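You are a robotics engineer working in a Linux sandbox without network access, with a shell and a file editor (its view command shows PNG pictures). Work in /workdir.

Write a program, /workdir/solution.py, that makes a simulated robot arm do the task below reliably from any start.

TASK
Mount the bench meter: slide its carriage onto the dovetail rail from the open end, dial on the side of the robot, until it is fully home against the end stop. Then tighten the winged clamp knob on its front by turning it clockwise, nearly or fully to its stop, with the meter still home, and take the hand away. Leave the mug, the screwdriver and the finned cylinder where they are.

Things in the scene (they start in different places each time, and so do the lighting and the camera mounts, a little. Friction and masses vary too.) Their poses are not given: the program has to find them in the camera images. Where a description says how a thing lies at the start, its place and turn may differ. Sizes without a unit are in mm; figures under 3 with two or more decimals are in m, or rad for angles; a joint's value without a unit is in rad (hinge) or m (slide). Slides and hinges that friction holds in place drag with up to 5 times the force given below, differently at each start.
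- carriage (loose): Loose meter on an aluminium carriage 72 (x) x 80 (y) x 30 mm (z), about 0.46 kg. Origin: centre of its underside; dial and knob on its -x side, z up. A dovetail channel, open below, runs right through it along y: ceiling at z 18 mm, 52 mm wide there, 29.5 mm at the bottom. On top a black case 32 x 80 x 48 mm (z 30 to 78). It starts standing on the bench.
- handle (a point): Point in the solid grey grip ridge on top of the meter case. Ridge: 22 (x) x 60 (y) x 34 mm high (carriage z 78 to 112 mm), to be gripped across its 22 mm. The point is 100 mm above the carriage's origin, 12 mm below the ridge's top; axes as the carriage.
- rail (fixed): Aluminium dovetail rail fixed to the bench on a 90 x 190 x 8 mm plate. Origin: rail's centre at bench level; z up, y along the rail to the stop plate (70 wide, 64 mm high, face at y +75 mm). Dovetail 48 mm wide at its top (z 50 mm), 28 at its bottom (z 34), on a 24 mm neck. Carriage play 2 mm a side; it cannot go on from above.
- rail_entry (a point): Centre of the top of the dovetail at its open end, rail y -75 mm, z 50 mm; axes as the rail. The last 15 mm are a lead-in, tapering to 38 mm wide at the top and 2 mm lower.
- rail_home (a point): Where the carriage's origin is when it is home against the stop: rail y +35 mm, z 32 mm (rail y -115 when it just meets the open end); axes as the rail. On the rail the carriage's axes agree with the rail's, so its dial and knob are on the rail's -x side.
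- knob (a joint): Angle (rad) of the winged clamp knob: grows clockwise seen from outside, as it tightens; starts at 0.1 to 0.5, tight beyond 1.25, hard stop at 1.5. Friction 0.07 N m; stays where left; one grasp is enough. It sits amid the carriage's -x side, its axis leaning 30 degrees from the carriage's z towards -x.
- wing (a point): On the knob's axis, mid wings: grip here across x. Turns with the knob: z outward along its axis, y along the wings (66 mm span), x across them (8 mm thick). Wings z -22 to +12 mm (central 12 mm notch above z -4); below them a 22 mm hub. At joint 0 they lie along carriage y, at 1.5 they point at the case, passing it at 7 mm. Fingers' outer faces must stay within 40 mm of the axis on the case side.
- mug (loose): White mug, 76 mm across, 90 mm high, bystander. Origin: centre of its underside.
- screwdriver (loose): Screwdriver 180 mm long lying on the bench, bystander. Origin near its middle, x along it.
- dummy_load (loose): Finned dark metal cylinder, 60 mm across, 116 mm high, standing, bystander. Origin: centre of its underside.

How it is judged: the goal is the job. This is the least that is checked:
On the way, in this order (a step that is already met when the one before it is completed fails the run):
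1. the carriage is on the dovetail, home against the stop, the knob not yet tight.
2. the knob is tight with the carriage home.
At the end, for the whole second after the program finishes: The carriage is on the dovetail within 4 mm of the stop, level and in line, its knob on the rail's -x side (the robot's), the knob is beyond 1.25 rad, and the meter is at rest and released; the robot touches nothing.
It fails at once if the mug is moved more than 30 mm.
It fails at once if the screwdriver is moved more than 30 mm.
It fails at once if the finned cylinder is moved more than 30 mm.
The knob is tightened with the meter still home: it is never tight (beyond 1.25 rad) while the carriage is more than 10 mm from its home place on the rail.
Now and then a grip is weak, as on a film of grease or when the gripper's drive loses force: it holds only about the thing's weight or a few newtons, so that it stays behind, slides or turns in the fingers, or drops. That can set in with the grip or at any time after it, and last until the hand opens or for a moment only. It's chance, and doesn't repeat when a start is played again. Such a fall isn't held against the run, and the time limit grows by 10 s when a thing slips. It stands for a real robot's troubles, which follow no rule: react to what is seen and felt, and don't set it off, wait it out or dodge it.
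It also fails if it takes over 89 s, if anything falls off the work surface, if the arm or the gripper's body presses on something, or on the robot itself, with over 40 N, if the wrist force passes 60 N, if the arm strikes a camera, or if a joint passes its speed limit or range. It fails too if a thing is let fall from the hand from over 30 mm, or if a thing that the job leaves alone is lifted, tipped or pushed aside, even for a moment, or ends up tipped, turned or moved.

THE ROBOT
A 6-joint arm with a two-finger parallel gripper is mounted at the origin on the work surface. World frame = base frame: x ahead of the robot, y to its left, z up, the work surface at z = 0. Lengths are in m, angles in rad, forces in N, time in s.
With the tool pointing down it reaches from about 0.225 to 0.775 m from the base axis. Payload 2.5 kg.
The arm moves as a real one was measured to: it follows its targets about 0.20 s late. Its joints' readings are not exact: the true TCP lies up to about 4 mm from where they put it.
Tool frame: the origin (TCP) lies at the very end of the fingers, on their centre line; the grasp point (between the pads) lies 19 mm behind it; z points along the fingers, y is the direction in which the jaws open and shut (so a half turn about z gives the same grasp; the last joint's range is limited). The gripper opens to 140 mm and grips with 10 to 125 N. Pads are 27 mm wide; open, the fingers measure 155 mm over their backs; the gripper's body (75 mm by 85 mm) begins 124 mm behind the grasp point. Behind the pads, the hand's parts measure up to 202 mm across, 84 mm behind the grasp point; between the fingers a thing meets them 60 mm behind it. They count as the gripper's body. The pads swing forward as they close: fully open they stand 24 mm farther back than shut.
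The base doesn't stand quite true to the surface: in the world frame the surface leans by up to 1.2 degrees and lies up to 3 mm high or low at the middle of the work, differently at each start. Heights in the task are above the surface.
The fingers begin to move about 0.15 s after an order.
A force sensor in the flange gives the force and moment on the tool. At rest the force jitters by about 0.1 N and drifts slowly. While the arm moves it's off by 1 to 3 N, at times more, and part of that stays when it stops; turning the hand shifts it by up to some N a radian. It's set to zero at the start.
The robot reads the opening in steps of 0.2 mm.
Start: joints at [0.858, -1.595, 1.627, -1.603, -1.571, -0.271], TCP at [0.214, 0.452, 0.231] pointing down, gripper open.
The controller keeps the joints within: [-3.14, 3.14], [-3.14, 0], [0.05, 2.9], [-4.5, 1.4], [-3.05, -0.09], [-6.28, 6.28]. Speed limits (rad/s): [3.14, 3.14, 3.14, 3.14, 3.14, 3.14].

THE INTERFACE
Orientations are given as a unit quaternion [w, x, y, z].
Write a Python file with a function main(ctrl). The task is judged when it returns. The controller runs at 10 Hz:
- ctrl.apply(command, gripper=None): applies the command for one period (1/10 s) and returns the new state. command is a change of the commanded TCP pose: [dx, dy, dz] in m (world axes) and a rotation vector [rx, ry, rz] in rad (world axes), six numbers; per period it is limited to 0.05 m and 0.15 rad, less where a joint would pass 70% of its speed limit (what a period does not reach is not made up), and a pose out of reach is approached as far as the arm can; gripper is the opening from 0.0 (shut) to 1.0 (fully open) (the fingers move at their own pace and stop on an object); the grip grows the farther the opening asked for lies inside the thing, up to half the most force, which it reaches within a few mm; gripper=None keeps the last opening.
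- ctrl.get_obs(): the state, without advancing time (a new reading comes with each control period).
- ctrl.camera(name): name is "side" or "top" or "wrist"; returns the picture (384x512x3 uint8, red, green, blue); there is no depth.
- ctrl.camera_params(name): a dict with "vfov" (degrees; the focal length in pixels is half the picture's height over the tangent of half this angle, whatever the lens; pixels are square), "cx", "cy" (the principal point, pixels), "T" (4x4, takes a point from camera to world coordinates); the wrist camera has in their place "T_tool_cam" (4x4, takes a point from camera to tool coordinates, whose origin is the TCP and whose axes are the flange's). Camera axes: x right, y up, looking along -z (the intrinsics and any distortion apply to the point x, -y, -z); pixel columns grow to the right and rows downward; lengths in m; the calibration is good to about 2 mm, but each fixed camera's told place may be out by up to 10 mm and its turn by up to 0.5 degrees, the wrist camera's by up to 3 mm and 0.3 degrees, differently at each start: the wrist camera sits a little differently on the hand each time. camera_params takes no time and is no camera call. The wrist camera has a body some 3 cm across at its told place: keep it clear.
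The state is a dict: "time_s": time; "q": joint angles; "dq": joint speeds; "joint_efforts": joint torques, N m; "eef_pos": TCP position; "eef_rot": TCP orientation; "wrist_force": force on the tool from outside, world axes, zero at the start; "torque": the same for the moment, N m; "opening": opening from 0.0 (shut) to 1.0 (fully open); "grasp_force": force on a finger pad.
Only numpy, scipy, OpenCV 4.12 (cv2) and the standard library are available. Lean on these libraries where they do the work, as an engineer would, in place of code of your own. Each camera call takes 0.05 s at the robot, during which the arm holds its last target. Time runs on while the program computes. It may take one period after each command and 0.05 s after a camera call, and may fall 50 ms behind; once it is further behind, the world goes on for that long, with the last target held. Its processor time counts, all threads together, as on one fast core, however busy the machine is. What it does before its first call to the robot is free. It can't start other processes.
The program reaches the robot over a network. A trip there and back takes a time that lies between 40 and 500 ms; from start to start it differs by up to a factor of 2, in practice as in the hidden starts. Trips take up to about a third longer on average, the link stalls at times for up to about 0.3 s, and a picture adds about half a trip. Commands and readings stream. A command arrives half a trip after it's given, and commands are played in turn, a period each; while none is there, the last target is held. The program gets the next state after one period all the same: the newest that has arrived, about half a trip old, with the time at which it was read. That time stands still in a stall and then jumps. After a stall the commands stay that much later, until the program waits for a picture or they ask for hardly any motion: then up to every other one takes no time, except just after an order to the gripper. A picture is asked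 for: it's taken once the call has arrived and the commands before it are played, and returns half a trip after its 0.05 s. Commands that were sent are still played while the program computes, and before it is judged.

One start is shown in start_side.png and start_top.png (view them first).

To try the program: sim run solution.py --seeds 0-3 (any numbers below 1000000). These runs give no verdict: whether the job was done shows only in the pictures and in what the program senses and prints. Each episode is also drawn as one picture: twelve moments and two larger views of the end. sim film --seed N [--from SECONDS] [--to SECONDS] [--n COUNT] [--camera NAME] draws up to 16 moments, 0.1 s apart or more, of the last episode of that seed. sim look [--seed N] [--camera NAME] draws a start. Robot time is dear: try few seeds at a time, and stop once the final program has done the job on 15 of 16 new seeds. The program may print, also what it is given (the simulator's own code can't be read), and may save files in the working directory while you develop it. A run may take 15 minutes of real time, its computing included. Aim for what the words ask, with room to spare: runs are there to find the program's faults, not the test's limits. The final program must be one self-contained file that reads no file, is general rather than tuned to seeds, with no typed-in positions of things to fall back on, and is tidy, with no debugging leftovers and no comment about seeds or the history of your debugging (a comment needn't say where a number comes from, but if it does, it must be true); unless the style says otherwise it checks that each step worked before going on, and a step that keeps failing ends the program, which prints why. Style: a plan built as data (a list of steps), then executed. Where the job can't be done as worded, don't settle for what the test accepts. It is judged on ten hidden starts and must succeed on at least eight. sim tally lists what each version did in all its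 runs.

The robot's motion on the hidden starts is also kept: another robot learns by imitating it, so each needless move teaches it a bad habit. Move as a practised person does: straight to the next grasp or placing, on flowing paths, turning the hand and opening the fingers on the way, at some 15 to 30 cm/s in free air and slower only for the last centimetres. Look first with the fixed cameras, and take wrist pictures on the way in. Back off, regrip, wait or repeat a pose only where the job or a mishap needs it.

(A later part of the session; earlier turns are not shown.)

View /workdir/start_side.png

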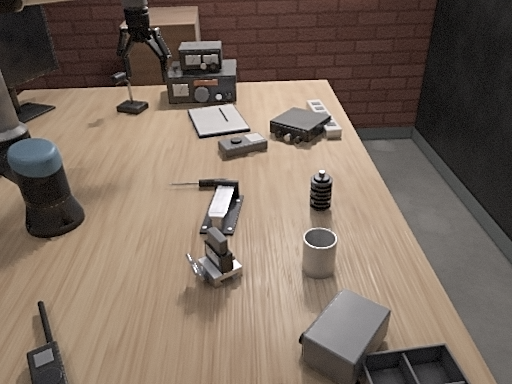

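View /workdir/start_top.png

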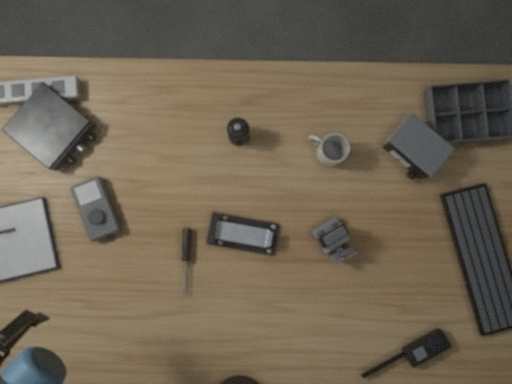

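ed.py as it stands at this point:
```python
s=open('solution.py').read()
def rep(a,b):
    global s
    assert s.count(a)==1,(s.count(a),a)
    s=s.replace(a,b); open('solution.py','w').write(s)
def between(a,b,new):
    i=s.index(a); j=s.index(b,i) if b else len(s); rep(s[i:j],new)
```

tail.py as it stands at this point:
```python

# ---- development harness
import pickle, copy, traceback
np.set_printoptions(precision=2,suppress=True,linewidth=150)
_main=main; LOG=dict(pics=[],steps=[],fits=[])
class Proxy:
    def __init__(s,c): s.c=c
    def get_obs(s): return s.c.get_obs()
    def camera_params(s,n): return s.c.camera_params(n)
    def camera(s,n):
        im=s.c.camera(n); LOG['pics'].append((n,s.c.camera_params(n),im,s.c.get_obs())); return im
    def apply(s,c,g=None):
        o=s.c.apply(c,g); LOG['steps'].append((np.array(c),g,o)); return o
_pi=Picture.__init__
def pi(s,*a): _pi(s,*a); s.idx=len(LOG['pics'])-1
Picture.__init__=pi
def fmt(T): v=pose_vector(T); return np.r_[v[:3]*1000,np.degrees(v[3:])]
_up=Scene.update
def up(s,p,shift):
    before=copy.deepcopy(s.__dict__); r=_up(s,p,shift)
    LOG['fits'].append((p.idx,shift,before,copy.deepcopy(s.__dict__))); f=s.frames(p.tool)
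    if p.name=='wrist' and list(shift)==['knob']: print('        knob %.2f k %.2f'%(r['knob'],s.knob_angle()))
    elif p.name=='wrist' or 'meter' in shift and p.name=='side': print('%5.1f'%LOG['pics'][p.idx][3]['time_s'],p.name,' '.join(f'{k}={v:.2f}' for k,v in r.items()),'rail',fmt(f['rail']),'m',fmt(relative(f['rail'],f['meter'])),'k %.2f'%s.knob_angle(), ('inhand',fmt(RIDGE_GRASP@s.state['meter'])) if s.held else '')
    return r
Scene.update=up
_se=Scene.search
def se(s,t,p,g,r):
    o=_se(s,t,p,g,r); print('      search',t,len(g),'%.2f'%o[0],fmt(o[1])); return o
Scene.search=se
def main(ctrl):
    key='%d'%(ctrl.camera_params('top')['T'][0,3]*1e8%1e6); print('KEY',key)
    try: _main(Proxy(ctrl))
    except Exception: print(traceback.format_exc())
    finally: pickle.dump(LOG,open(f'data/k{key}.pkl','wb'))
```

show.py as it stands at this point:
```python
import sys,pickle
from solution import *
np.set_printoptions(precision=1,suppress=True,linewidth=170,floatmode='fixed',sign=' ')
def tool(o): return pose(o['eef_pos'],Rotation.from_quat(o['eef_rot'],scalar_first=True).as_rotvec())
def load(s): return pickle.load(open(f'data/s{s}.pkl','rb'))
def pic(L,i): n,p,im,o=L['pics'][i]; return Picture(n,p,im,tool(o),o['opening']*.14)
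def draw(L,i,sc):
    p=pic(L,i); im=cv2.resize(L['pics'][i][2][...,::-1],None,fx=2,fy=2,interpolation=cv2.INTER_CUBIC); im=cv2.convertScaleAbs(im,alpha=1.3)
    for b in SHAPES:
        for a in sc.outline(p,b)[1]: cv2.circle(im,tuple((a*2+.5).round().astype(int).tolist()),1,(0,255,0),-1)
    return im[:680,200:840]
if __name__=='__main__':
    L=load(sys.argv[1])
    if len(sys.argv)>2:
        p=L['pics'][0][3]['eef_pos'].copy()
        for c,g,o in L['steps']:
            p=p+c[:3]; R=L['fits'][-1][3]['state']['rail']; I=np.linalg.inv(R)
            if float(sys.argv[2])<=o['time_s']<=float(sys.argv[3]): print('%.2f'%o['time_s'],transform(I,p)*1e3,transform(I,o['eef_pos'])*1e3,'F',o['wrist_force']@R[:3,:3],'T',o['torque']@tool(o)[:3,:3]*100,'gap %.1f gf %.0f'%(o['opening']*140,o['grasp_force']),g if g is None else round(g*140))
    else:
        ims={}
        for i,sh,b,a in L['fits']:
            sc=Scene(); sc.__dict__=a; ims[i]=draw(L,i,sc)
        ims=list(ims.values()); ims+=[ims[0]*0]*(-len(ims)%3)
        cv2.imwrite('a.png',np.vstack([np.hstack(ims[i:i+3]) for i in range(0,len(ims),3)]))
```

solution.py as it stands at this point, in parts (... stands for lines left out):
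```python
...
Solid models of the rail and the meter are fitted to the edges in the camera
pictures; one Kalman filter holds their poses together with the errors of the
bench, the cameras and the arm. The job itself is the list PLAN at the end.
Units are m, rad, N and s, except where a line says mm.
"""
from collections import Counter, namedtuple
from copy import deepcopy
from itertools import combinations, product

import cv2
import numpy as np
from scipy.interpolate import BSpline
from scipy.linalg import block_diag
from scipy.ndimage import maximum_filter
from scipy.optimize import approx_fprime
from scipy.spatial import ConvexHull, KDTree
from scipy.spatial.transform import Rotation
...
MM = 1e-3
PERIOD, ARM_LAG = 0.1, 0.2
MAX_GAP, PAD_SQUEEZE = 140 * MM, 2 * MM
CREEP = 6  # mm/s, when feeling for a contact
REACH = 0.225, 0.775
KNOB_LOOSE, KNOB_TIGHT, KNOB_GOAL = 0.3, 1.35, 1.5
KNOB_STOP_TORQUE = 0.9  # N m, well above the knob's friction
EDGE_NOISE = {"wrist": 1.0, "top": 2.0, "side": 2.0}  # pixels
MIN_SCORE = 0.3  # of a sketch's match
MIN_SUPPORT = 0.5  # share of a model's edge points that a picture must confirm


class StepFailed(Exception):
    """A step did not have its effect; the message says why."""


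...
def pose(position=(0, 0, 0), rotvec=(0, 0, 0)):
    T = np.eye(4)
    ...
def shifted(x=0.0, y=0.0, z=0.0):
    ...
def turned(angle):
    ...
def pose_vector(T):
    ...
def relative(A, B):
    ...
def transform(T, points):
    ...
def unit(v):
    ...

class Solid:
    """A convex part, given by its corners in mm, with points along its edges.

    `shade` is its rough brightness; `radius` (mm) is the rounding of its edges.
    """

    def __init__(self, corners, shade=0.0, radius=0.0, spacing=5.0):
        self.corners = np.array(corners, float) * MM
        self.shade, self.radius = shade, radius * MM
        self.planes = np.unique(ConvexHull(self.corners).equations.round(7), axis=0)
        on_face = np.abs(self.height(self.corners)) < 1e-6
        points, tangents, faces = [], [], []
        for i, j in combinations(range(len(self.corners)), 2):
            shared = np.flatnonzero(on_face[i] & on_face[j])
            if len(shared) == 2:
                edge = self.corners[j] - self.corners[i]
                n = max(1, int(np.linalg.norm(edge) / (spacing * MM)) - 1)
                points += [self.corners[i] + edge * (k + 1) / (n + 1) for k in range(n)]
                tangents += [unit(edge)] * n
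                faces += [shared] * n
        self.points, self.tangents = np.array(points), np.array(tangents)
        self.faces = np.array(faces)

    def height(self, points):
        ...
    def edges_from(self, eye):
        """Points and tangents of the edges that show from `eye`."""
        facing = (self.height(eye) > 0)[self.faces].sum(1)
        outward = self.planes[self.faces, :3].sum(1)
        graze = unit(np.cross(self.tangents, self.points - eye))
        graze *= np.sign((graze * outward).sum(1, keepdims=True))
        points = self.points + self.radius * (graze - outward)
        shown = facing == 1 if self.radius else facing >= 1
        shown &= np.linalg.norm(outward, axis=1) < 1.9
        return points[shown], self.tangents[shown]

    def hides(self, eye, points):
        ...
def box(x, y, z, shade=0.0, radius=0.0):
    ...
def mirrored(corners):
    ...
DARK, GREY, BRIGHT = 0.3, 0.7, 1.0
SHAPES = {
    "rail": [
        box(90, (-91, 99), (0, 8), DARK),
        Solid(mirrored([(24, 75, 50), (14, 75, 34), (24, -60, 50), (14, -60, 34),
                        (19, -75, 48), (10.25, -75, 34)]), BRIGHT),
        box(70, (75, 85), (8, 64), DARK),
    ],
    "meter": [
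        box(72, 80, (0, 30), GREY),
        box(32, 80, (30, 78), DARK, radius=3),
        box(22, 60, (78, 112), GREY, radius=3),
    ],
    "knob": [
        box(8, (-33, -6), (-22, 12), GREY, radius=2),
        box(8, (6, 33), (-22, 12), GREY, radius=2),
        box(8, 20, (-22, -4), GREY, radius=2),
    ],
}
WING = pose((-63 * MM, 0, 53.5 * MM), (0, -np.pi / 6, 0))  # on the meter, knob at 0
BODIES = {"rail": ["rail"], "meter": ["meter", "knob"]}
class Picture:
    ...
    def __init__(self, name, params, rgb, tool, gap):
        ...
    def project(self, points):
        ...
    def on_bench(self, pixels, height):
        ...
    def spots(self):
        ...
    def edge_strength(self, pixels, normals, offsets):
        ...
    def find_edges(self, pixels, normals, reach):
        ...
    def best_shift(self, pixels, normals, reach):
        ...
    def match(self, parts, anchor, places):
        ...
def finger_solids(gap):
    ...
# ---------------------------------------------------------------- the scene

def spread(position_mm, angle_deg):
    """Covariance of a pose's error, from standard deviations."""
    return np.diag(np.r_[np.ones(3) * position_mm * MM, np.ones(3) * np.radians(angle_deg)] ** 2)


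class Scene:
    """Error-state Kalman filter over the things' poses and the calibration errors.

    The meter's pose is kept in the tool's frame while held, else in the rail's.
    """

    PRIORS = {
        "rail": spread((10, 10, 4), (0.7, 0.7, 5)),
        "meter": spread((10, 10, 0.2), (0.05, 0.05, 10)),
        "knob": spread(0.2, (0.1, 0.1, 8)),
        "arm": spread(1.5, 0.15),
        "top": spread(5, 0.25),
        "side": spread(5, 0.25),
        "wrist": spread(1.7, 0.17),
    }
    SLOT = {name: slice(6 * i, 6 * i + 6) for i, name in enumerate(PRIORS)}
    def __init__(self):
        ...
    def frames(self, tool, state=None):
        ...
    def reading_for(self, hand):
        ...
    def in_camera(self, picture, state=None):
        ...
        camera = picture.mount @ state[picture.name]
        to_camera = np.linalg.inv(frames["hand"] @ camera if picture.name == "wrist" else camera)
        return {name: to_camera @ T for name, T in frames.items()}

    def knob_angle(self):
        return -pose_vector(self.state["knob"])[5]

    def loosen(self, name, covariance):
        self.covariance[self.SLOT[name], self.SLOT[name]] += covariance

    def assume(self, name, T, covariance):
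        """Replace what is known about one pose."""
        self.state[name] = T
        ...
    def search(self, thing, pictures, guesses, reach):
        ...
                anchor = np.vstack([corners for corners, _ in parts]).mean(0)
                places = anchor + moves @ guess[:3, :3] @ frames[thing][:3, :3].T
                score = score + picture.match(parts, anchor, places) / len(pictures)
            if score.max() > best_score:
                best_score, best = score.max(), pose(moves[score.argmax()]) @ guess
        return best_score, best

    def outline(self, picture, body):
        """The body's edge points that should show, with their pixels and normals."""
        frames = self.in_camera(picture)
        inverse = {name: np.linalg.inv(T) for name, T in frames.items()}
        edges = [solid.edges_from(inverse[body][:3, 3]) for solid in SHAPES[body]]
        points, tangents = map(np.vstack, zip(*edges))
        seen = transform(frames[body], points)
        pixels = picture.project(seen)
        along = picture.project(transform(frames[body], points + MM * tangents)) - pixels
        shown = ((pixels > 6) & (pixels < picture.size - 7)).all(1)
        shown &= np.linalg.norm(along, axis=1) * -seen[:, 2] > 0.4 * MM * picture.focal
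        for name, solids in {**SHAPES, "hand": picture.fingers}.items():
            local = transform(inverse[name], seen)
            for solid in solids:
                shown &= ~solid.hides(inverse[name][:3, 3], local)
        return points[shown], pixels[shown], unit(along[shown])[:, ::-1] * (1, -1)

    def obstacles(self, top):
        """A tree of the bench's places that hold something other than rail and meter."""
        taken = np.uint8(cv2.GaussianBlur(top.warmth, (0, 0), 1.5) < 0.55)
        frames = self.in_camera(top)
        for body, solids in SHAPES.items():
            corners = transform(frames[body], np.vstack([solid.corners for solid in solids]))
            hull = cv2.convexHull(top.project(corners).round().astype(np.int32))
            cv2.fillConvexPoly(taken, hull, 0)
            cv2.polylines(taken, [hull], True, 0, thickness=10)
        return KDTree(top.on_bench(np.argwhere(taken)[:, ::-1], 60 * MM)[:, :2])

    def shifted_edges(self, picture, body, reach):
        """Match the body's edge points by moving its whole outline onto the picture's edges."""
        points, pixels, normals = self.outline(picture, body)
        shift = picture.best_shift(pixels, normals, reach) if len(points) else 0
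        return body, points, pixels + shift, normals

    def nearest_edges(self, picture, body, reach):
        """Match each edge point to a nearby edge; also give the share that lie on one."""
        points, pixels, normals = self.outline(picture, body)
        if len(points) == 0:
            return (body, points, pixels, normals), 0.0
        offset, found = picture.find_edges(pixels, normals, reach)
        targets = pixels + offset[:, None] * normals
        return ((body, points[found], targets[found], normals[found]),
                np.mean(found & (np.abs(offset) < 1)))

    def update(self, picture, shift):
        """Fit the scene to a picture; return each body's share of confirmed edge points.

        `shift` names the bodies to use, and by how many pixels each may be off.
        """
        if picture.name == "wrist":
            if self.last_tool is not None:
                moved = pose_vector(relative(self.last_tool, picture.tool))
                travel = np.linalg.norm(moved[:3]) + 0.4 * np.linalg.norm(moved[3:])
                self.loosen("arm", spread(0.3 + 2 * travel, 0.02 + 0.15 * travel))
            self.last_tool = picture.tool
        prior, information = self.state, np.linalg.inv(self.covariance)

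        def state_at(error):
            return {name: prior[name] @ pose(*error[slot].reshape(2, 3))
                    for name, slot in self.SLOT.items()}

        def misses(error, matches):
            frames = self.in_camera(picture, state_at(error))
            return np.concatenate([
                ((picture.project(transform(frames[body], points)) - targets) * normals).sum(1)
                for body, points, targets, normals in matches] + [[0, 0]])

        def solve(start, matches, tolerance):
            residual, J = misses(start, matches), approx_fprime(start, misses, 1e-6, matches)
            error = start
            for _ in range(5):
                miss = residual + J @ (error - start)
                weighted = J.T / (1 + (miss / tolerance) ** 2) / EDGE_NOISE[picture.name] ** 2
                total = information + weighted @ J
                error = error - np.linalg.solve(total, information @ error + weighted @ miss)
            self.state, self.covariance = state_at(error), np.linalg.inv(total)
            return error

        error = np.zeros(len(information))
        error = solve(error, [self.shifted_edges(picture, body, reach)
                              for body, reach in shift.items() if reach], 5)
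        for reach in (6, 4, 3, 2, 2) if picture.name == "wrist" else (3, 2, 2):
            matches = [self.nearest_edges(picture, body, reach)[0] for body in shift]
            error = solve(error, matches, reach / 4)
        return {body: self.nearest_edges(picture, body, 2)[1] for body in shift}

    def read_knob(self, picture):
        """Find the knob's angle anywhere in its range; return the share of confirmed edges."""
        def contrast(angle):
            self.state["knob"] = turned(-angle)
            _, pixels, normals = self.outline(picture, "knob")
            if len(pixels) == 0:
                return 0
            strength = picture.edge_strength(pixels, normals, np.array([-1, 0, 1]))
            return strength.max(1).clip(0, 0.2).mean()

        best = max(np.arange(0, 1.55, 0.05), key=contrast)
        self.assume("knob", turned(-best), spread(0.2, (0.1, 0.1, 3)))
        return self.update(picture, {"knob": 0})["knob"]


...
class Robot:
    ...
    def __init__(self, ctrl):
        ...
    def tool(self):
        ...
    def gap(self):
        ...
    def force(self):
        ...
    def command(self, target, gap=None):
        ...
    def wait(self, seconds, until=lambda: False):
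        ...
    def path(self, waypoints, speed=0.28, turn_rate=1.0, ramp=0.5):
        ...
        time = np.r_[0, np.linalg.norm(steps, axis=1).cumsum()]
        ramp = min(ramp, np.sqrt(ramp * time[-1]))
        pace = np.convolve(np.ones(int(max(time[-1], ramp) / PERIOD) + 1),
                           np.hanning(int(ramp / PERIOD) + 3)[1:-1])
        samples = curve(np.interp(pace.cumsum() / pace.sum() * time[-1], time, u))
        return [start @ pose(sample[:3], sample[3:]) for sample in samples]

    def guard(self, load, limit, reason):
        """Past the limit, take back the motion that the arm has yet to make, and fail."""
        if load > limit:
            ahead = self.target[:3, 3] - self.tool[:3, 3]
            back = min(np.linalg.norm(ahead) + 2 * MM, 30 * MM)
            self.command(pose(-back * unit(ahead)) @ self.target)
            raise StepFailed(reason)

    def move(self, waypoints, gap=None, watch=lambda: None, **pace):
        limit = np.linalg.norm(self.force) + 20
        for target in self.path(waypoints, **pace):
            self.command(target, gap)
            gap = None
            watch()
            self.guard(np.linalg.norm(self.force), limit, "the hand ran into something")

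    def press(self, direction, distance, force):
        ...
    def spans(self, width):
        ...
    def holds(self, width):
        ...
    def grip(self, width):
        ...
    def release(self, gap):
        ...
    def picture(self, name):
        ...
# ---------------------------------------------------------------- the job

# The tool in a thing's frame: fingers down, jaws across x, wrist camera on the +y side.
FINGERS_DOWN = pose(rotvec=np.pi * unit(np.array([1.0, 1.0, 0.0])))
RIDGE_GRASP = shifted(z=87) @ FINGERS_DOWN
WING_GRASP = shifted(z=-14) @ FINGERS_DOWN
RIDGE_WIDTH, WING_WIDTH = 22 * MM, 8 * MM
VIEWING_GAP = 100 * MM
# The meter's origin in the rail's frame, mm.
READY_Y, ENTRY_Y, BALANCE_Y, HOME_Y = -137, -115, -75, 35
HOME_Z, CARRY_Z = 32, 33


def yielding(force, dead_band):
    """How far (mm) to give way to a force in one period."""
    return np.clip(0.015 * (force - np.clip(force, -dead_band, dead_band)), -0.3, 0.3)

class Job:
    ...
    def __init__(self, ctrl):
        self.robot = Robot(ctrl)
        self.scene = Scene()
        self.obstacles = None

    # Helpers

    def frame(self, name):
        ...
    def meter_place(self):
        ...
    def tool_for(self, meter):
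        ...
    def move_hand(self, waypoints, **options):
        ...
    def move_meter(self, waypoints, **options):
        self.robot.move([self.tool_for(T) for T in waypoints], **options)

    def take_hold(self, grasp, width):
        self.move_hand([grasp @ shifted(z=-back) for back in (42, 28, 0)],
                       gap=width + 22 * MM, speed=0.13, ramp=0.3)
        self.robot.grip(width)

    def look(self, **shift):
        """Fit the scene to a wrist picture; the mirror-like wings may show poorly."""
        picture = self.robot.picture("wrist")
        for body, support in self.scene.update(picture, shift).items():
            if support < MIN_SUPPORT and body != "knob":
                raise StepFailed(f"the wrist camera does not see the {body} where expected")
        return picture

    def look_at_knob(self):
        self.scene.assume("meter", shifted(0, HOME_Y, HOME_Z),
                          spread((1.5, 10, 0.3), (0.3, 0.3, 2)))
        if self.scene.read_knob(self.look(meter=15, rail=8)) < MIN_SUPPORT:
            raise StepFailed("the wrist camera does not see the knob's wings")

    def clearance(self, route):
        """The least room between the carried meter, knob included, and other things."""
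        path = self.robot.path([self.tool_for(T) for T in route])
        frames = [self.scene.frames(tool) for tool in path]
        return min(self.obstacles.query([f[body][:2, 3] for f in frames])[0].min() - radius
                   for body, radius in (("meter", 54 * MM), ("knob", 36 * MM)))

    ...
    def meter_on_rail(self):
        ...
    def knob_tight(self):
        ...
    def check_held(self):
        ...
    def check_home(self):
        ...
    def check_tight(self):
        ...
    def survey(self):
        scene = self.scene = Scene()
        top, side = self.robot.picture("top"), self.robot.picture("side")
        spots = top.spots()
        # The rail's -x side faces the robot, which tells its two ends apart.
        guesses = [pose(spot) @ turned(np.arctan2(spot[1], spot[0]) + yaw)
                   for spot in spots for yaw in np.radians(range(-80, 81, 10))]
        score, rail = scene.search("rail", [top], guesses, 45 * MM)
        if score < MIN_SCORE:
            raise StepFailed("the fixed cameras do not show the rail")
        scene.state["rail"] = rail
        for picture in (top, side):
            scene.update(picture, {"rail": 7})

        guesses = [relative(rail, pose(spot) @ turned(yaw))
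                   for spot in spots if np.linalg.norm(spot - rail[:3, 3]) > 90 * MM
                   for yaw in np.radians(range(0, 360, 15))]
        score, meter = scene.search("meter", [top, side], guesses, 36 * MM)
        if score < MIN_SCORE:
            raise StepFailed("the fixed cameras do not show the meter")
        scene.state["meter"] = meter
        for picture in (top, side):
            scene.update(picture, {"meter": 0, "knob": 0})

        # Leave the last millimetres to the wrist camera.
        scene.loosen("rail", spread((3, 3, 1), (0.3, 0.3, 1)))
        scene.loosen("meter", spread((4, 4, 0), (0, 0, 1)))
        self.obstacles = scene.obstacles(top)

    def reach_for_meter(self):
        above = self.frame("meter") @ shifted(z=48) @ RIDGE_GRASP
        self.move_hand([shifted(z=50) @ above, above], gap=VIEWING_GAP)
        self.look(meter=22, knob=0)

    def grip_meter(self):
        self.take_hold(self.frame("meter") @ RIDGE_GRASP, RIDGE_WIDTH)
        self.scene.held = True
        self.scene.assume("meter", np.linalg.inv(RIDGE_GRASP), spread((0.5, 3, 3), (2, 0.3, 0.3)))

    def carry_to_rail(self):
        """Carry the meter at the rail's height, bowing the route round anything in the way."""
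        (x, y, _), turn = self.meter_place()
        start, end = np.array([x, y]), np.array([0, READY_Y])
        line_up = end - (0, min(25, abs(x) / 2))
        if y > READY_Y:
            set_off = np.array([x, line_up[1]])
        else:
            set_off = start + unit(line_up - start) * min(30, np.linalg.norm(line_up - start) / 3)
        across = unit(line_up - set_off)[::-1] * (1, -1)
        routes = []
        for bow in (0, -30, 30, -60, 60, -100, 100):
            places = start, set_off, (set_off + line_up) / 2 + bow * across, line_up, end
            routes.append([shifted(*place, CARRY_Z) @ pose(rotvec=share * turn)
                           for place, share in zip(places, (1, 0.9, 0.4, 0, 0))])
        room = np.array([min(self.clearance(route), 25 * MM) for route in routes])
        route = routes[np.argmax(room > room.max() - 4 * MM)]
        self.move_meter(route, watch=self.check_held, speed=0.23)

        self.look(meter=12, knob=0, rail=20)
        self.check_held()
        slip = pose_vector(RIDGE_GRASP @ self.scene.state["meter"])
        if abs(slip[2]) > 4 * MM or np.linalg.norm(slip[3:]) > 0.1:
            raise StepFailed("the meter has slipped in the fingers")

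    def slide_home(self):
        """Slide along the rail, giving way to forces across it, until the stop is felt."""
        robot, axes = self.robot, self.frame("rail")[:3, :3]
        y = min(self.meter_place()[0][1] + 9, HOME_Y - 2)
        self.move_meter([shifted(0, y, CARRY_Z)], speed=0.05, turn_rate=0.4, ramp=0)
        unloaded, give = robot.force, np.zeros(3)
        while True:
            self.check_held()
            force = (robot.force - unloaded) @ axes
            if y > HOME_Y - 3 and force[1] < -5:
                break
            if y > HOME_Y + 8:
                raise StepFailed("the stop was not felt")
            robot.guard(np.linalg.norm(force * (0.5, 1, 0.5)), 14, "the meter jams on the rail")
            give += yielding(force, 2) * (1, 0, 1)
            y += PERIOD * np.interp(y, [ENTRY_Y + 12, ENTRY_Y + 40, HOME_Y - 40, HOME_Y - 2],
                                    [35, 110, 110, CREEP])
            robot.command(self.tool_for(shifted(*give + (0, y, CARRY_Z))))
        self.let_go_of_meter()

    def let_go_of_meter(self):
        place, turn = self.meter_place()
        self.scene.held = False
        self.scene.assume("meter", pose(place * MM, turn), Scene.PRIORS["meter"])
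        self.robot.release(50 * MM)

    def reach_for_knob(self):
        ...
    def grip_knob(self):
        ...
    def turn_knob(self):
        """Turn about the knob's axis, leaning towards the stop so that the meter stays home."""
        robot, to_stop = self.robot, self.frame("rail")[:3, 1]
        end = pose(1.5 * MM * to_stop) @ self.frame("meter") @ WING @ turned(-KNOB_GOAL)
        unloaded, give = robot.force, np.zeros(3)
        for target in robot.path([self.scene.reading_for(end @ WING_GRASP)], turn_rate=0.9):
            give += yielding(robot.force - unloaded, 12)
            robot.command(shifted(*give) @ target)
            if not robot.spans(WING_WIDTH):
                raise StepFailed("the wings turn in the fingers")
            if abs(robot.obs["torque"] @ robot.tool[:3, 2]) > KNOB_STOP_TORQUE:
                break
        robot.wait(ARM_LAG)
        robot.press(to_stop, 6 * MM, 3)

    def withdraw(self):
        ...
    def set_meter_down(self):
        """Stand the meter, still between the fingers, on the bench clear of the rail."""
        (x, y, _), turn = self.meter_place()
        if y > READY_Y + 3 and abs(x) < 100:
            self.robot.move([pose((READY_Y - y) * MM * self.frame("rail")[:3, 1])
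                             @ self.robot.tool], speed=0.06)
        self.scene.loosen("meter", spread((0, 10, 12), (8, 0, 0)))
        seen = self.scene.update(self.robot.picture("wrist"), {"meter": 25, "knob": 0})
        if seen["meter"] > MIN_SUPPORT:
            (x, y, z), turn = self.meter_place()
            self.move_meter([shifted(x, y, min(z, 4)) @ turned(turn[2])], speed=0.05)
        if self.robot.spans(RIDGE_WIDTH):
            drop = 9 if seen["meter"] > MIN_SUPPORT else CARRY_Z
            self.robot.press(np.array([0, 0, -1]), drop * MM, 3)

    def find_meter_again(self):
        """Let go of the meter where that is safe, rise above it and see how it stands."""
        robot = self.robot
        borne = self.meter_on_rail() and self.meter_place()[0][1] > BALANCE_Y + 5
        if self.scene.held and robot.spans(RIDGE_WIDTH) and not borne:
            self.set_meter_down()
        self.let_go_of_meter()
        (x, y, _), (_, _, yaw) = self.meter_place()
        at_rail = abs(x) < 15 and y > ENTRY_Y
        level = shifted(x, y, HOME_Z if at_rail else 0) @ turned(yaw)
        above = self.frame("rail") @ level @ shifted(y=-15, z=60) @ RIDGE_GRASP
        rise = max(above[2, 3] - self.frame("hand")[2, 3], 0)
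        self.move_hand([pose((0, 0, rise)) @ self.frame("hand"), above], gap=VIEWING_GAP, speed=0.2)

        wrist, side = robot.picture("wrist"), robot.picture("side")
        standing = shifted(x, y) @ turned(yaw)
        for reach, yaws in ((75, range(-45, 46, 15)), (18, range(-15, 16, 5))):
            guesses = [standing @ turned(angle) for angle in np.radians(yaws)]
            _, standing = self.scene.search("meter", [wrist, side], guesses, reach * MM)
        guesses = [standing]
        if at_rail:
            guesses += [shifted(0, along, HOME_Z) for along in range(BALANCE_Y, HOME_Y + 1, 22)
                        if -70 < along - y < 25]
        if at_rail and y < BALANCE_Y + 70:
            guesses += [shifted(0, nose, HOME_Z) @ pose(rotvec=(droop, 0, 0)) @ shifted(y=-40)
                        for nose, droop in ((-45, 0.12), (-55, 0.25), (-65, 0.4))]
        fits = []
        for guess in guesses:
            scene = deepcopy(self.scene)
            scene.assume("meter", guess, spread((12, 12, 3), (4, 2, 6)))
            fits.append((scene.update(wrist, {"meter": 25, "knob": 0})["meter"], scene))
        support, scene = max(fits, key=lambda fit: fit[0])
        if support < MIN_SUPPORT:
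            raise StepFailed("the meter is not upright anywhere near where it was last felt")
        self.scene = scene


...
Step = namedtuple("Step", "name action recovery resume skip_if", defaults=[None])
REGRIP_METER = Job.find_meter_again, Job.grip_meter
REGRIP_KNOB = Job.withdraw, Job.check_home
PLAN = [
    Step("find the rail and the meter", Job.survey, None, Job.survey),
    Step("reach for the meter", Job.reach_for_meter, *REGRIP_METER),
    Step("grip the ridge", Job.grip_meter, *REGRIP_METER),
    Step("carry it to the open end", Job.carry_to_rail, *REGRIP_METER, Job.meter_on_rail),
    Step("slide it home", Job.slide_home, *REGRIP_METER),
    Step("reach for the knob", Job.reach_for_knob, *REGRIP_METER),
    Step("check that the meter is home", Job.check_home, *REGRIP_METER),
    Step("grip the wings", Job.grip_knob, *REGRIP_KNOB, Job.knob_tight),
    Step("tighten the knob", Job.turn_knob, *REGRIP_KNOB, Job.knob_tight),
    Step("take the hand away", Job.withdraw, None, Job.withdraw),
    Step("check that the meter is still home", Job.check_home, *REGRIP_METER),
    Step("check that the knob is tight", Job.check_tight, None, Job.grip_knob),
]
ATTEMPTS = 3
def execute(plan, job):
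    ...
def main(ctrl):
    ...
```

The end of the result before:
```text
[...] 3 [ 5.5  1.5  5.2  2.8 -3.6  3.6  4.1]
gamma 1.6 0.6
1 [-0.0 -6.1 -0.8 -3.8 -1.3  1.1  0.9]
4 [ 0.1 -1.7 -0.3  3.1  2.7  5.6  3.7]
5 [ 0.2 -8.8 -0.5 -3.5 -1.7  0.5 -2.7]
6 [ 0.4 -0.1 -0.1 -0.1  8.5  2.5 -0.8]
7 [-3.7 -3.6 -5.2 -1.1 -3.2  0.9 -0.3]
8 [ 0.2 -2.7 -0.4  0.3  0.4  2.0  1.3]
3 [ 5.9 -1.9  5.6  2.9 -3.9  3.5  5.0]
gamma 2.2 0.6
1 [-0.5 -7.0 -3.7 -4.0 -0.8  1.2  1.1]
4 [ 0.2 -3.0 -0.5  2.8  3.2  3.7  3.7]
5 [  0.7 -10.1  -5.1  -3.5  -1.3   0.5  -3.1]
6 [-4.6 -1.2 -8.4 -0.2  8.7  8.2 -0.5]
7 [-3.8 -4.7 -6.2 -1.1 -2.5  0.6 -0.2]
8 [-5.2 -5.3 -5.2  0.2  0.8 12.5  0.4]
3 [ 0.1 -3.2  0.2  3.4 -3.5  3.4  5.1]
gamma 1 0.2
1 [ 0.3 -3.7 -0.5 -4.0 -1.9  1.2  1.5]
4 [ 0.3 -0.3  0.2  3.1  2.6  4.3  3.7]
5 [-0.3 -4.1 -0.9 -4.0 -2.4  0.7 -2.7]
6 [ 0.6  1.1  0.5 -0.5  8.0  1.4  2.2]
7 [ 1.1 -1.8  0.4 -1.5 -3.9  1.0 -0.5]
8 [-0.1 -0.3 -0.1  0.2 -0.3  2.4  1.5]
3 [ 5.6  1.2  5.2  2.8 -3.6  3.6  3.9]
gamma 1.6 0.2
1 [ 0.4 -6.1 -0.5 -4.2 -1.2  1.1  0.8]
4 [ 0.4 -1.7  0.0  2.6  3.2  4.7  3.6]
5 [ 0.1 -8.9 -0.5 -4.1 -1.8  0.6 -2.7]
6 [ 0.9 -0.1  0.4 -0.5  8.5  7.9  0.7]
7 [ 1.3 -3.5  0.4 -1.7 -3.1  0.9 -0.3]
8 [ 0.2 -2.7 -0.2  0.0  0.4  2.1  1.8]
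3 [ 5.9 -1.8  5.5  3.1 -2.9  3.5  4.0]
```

```bash
cd /workdir; python3 - <<'E'
from ed import *
# edges carry an identity
rep('''        """Points and tangents of the edges that show from `eye`."""''','''        """Points, tangents and edge numbers of the edges that show from `eye`."""''')
rep("return points[shown], self.tangents[shown]","return points[shown], self.tangents[shown], self.edges[shown]")
rep("points, tangents, faces = [], [], []","points, tangents, faces, edges = [], [], [], []")
rep("                faces += [shared] * n\n","                faces += [shared] * n\n                edges += [next(self.edge_numbers)] * n\n")
rep("        self.faces = np.array(faces)\n","        self.faces, self.edges = np.array(faces), np.array(edges)\n")
rep("    def __init__(self, corners,","    edge_numbers = count()\n\n    def __init__(self, corners,")
rep("combinations, product","combinations, count, product")
rep('EDGE_NOISE = {"wrist": 1.0, "top": 2.0, "side": 2.0}  # pixels','''POINT_NOISE = {"wrist": 0.6, "top": 1.0, "side": 1.0}  # pixels, of one point on an edge
EDGE_NOISE = {"rail": 0.35, "meter": 0.35, "knob": 0.8}  # pixels, of an edge as a whole''')
rep("MIN_SUPPORT = 0.5  # share of a model's edge points that a picture must confirm","MIN_SUPPORT, MIN_KNOB_SUPPORT = 0.58, 0.35  # share of edge points that a picture must confirm")
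between("    def outline(self","    def obstacles",'''    def outline(self, picture, body):
        """The body's edge points that should show in the picture."""
        frames = self.in_camera(picture)
        inverse = {name: np.linalg.inv(T) for name, T in frames.items()}
        parts = [solid.edges_from(inverse[body][:3, 3]) for solid in SHAPES[body]]
        points, tangents, edges = map(np.concatenate, zip(*parts))
        seen = transform(frames[body], points)
        pixels = picture.project(seen)
        along = picture.project(transform(frames[body], points + MM * tangents)) - pixels
        shown = ((pixels > 6) & (pixels < picture.size - 7)).all(1)
        shown &= np.linalg.norm(along, axis=1) * -seen[:, 2] > 0.4 * MM * picture.focal
        for name, solids in {**SHAPES, "hand": picture.fingers}.items():
            local = transform(inverse[name], seen)
            for solid in solids:
                shown &= ~solid.hides(inverse[name][:3, 3], local)
        return Outline(points, edges, pixels, unit(along)[:, ::-1] * (1, -1)).only(shown)

''')
rep("class Scene:",'''class Outline(namedtuple("Outline", "points edges pixels normals")):
    """Points on a body's edges, with their edge numbers, pixels and normals in a picture."""

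    def only(self, mask):
        return Outline(*(column[mask] for column in self))


class Scene:''')
between("    def shifted_edges","    def read_knob",'''    def shifted_edges(self, picture, body, reach):
        """The body's outline, moved as a whole onto the picture's edges."""
        outline = self.outline(picture, body)
        if len(outline.points) == 0:
            return outline
        shift = picture.best_shift(outline.pixels, outline.normals, reach)
        return outline._replace(pixels=outline.pixels + shift)

    def nearest_edges(self, picture, body, reach):
        """The outline with each point moved to an edge, and the share that lay on one."""
        outline = self.outline(picture, body)
        if len(outline.points) == 0:
            return outline, 0.0
        offset, found = picture.find_edges(outline.pixels, outline.normals, reach)
        moved = outline._replace(pixels=outline.pixels + offset[:, None] * outline.normals)
        return moved.only(found), np.sum(found & (np.abs(offset) < 1)) / max(len(found), 25)

    def update(self, pictures, shift):
        """Fit the scene to pictures; return each body's support in the first of them.

        `shift` names the bodies to use, and by how many pixels each may be off there.
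        """
        first = pictures[0]
        if first.name == "wrist":
            self.follow_arm(first.tool)
        prior, information = self.state, np.linalg.inv(self.covariance)

        def misses(error, picture, body, outline):
            frame = self.in_camera(picture, self.corrected(prior, error))[body]
            pixels = picture.project(transform(frame, outline.points))
            return ((pixels - outline.pixels) * outline.normals).sum(1)

        def solve(start, matches, tolerance):
            """Reweighted least squares; the points of one edge share a part of their noise."""
            terms = []
            for match in matches:
                picture, body, outline = match
                if len(outline.edges) > 5:
                    same = outline.edges[:, None] == outline.edges
                    point, edge = POINT_NOISE[picture.name] ** 2, EDGE_NOISE[body] ** 2
                    precision = (np.eye(len(same)) - same / (point / edge + same.sum(1))) / point
                    J = approx_fprime(start, misses, 1e-6, *match)
                    terms.append((misses(start, *match), J, precision))
            error = start
            for _ in range(4):
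                total, slope = information, information @ error
                for residual, J, precision in terms:
                    miss = residual + J @ (error - start)
                    weight = 1 / np.hypot(1, miss / tolerance)
                    gain = (J.T * weight) @ precision * weight
                    total, slope = total + gain @ J, slope + gain @ miss
                error = error - np.linalg.solve(total, slope)
            self.state, self.covariance = self.corrected(prior, error), np.linalg.inv(total)
            return error

        error = solve(np.zeros(len(information)),
                      [(first, body, self.shifted_edges(first, body, reach))
                       for body, reach in shift.items() if reach], 10)
        for reach in (6, 4, 3, 2, 2):
            matches = []
            for picture, body in product(pictures, shift):
                limit = reach if picture.name == "wrist" else min(reach, 3)
                matches.append((picture, body, self.nearest_edges(picture, body, limit)[0]))
            error = solve(error, matches, reach / 3)
        return {body: self.nearest_edges(first, body, 2)[1] for body in shift}

''')
rep("""            _, pixels, normals = self.outline(picture, "knob")""","""            _, _, pixels, normals = self.outline(picture, "knob")""")
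rep('self.update(picture, {"knob": 0})','self.update([picture], {"knob": 0})')
rep("    def loosen(self",'''    def corrected(self, state, error):
        return {name: state[name] @ pose(*error[slot].reshape(2, 3))
                for name, slot in self.SLOT.items()}

    def follow_arm(self, tool):
        """The error of the arm's readings changes as it moves."""
        if self.last_tool is not None:
            moved = pose_vector(relative(self.last_tool, tool))
            travel = np.linalg.norm(moved[:3]) + 0.4 * np.linalg.norm(moved[3:])
            self.loosen("arm", spread(0.3 + 2 * travel, 0.02 + 0.15 * travel))
        self.last_tool = tool

    def attach(self, tool):
        """Move the meter into the tool's frame, where the jaws centre and square it."""
        def in_hand(state):
            frames = self.frames(tool, state)
            return relative(frames["hand"], frames["meter"])

        meter, J = in_hand(self.state), np.eye(len(self.covariance))
        free = np.array([0, 1, 1, 1, 0, 0])
        J[self.SLOT["meter"]] = approx_fprime(np.zeros(len(J)), lambda error: free * pose_vector(
            relative(meter, in_hand(self.corrected(self.state, error)))), 1e-6)
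        self.state["meter"], self.covariance, self.held = meter, J @ self.covariance @ J.T, True
        self.loosen("meter", spread((0.5, 1, 1), (0.5, 0.3, 0.3)))

    def loosen(self''')
rep("""        self.scene.held = True
        self.scene.assume("meter", np.linalg.inv(RIDGE_GRASP), spread((0.5, 3, 3), (2, 0.3, 0.3)))
""","""        self.scene.attach(self.robot.target)
""")
between("    def look(self","    def clearance",'''    def look(self, *cameras, **shift):
        """Fit the scene to new pictures; the mirror-like wings need not show well."""
        pictures = [self.robot.picture(name) for name in cameras]
        for body, support in self.scene.update(pictures, shift).items():
            if support < MIN_SUPPORT and body != "knob":
                raise StepFailed(f"the {body} is not seen where expected")
        return pictures

    def look_at_knob(self):
        self.scene.assume("meter", shifted(0, HOME_Y, HOME_Z),
                          spread((1.5, 10, 0.3), (0.3, 0.3, 2)))
        if self.scene.read_knob(*self.look("wrist", meter=15, rail=8)) < MIN_KNOB_SUPPORT:
            raise StepFailed("the knob's wings are not seen")

''')
rep("self.look(meter=22, knob=0)",'self.look("wrist", meter=22, knob=0)')
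between("        self.look(meter=12, knob","    def let_go_of_meter",'''        pictures = self.look("wrist", "side", meter=0, knob=0, rail=20)
        self.check_held()
        slip = pose_vector(relative(self.scene.state["meter"],
                                    self.refit_in_hand(pictures)[1].state["meter"]))
        if np.linalg.norm(slip[:3]) > 4 * MM or np.linalg.norm(slip[3:]) > 0.05:
            raise StepFailed("the meter has slipped in the fingers")

    def slide_home(self):
        """Slide along the rail, giving way to forces across it, until the stop is felt."""
        def along_rail(y):
            # The lead-in has more room above the sliding height than below it.
            z = np.interp(y, [ENTRY_Y + 3, ENTRY_Y + 15], [CARRY_Z, SLIDE_Z])
            return shifted(*give + (0, y, z))

        robot, axes = self.robot, self.frame("rail")[:3, :3]
        give = np.array([0.0, 0.0, self.height_trim])
        y = min(self.meter_place()[0][1] + 9, HOME_Y - 2)
        self.move_meter([along_rail(y)], speed=0.05, turn_rate=0.4, ramp=0)
        unloaded = robot.force if self.carried_force is None else self.carried_force
        while True:
            self.check_held()
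            force = (robot.force - unloaded) @ axes
            across = np.hypot(force[0], force[2])
            blocked = -force[1] - 0.4 * across > 4.5  # more than friction explains
            if blocked and self.meter_place()[0][1] > HOME_Y - 5:
                break
            if blocked or across > 30:
                self.height_trim = np.clip(give[2] + (1.5 if force[2] > -3 else -1.5), -3, 3)
                robot.recoil()
                raise StepFailed("the meter jams on the rail")
            if y > HOME_Y + 8:
                raise StepFailed("the stop was not felt")
            give += yielding(force, 2) * (1, 0, 1)
            y += PERIOD * np.interp(y, [ENTRY_Y + 18, ENTRY_Y + 45, HOME_Y - 40, HOME_Y - 2],
                                    [35, 110, 110, CREEP])
            robot.command(self.tool_for(along_rail(y)))
        self.let_go_of_meter()

''')
rep("        unloaded = robot.force if self.carried_force is None else self.carried_force\n","")
rep("        give = np.array([0.0, 0.0, self.height_trim])\n","        unloaded, give = self.carrying_force, np.array([0.0, 0.0, self.height_trim])\n")
rep("        self.obstacles = None\n","""        self.obstacles = None
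        self.free_force = None  # the wrist's reading just before a grip
        self.carrying_force = None  # the same with the meter hanging in the fingers
        self.height_trim = 0.0  # mm, learnt from a jam
""")
rep("        self.robot.grip(width)\n","        self.free_force = self.robot.force\n        self.robot.grip(width)\n")
rep("        self.scene.attach(self.robot.target)\n","        self.scene.attach(self.robot.target)\n        self.carrying_force = self.free_force - (0, 0, METER_WEIGHT)\n")
rep("""        self.check_held()
        slip =""","""        self.check_held()
        self.carrying_force = self.robot.force
        slip =""")
rep("        unloaded, give = robot.force, np.zeros(3)\n        for target","        unloaded, give = self.free_force, np.zeros(3)\n        for target")
rep("HOME_Z, CARRY_Z = 32, 33","HOME_Z, SLIDE_Z, CARRY_Z = 32, 33.2, 35.5")
rep("VIEWING_GAP = 100 * MM\n","VIEWING_GAP = 100 * MM\nMETER_WEIGHT = 0.46 * 9.81\n")
between("    def guard(","    def move(self",'''    def recoil(self):
        """Take back the motion that the lagging arm has yet to make."""
        ahead = self.target[:3, 3] - self.tool[:3, 3]
        back = min(np.linalg.norm(ahead) + 2 * MM, 30 * MM)
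        self.command(pose(-back * unit(ahead)) @ self.target)

''')
rep("""            self.guard(np.linalg.norm(self.force), limit, "the hand ran into something")
""","""            if np.linalg.norm(self.force) > limit:
                self.recoil()
                raise StepFailed("the hand ran into something")
""")
rep("    def clearance(",'''    def refit_in_hand(self, pictures):
        """Support for, and a copy of, the scene if the held meter is free to have slipped."""
        scene = deepcopy(self.scene)
        scene.loosen("meter", spread((0, 10, 10), (8, 0, 0)))
        return scene.update(pictures, {"meter": 20, "knob": 0})["meter"], scene

    def clearance(''')
between('''        self.scene.loosen("meter", spread((0, 10, 12)''',"    def find_meter_again",'''        support, scene = self.refit_in_hand([self.robot.picture(n) for n in ("wrist", "side")])
        drop = CARRY_Z
        if support > MIN_SUPPORT:
            self.scene, drop = scene, 9
            (x, y, z), turn = self.meter_place()
            self.move_meter([shifted(x, y, min(z, 4)) @ turned(turn[2])], speed=0.05)
        if self.robot.spans(RIDGE_WIDTH):
            self.robot.press(np.array([0, 0, -1]), drop * MM, 3)

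''')
rep('scene.update(wrist, {"meter": 25, "knob": 0})','scene.update([wrist, side], {"meter": 25, "knob": 0})')
rep('scene.update(picture, {"rail": 7})','scene.update([picture], {"rail": 7})')
between('''                   for yaw in np.radians(range(0, 360, 15))]''',"        self.obstacles = scene.obs",'''                   for yaw in np.radians(range(0, 360, 24))]
        score, meter = scene.find_meter([top, side], guesses, 45 * MM)
        if score < MIN_SCORE:
            raise StepFailed("the fixed cameras do not show the meter")
        scene.state["meter"] = meter
        scene.update([top, side], {"meter": 0, "knob": 0})
        scene.loosen("meter", spread((4, 4, 0), (0, 0, 2)))
''')
rep("    def outline(self",'''    def find_meter(self, pictures, guesses, reach):
        """Search for the meter standing on the bench, coarsely and then finely."""
        _, rough = self.search("meter", pictures, guesses, reach)
        guesses = [rough @ turned(yaw) for yaw in np.radians(range(-24, 25, 6))]
        return self.search("meter", pictures, guesses, 21 * MM)

    def outline(self''')
between("        standing = shifted(x, y) @","        if at_rail:\n",'''        upright = [shifted(x, y - back) @ turned(yaw + angle)
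                   for back in (0, 100) for angle in np.radians(range(-60, 61, 20))]
        guesses = [self.scene.find_meter([wrist, side], upright, 60 * MM)[1]]
''')
E
python3 - <<'E'
s=open('tail.py').read()
s=s.replace("def up(s,p,shift):\n    before=copy.deepcopy(s.__dict__); r=_up(s,p,shift)\n    LOG['fits'].append((p.idx,shift,before,copy.deepcopy(s.__dict__)));","def up(s,ps,shift):\n    before=copy.deepcopy(s.__dict__); r=_up(s,ps,shift); p=ps[0]\n    LOG['fits']+=[(q.idx,shift,before,copy.deepcopy(s.__dict__)) for q in ps];")
open('tail.py','w').write(s)
E
sed -i 's/sc.outline(p,b)\[1\]/sc.outline(p,b).pixels/' show.py
cat > surv.py <<'E'
from show import *
import time,glob,cProfile
class Fake:
    def __init__(s,L): s.L=L; s.i=-1
    def get_obs(s): return s.L['pics'][max(s.i,0)][3]
    def camera(s,n): s.i+=1; return s.L['pics'][s.i][2]
    def camera_params(s,n): return s.L['pics'][s.i][1]
def fmt(T): v=pose_vector(T); return np.r_[v[:3]*1000,np.degrees(v[3:])]
if __name__=='__main__':
  for seed in sys.argv[1:]:
    L=load(seed); j=Job(Fake(L)); t=time.process_time(); j.survey(); t1=time.process_time()
    a=fmt(j.frame('meter')); r=j.scene.update([pic(L,2)],dict(meter=22,knob=0))
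    print(seed,'%.2f %.2f'%(t1-t,time.process_time()-t1),a,fmt(j.frame('meter')),fmt(j.frame('rail')),fmt(L['fits'][-1][3]['state']['rail']),'%.2f'%r['meter'])
E
OMP_NUM_THREADS=1 python3 surv.py 1 3 4 5 6 7 8
```

```text
1 1.05 0.12 [ 528.6 -300.2   -5.0    0.1    0.3  -20.1] [ 529.7 -309.1   -1.4   -0.1    0.6  -19.7] [612.7 213.3  -2.2   0.1   0.6  15.2] [616.0 212.6  -1.1   0.1   0.7  15.6] 0.92
3 0.98 0.12 [ 494.9 -187.7   -3.8    0.2   -0.4  -25.3] [ 492.9 -187.6   -5.7    0.1   -0.5  -25.4] [607.4  33.3  -4.7  -0.0  -0.5   2.6] [606.6  34.6  -5.1  -0.2  -0.4   3.0] 0.90
4 1.05 0.12 [ 548.2 -134.7   -3.0   -0.1    0.5   -9.7] [ 552.2 -141.1   -1.6   -0.1    0.4   -9.0] [550.0 103.1  -1.9  -0.1   0.4 -14.4] [551.3 103.3  -0.0  -0.1   0.5 -14.2] 0.86
5 0.97 0.11 [ 495.1 -269.6   -9.9    0.9    0.2  -32.3] [ 498.3 -271.2   -7.8    0.9   -0.0  -32.4] [566.4 203.5  -0.2   0.9  -0.2  -7.3] [566.6 204.9   2.2   1.0  -0.3  -7.2] 0.87
6 0.89 0.12 [ 599.0 -315.5    0.4   -0.1   -0.1   -3.2] [ 602.2 -321.5    2.2   -0.0    0.3   -2.1] [502.3  64.1   2.4  -0.1   0.3  -4.3] [503.6  63.2   3.6   0.1   0.3  -4.1] 0.87
7 1.23 0.12 [508.2 -97.9  -4.4   0.4  -0.7  29.0] [ 513.2 -101.2   -1.5    0.5   -0.8   29.5] [596.1 138.1   2.2   0.7  -0.5  -9.0] [598.0 138.5   3.8   0.9  -0.6  -9.2] 0.87
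8 1.12 0.12 [ 551.2 -282.7    0.2   -0.2    0.2   -5.3] [ 553.5 -281.0   -0.8   -0.2    0.1   -4.8] [562.7 171.6  -2.1  -0.2   0.1   9.6] [563.6 174.7  -0.8   0.1  -0.0   9.9] 0.87
```

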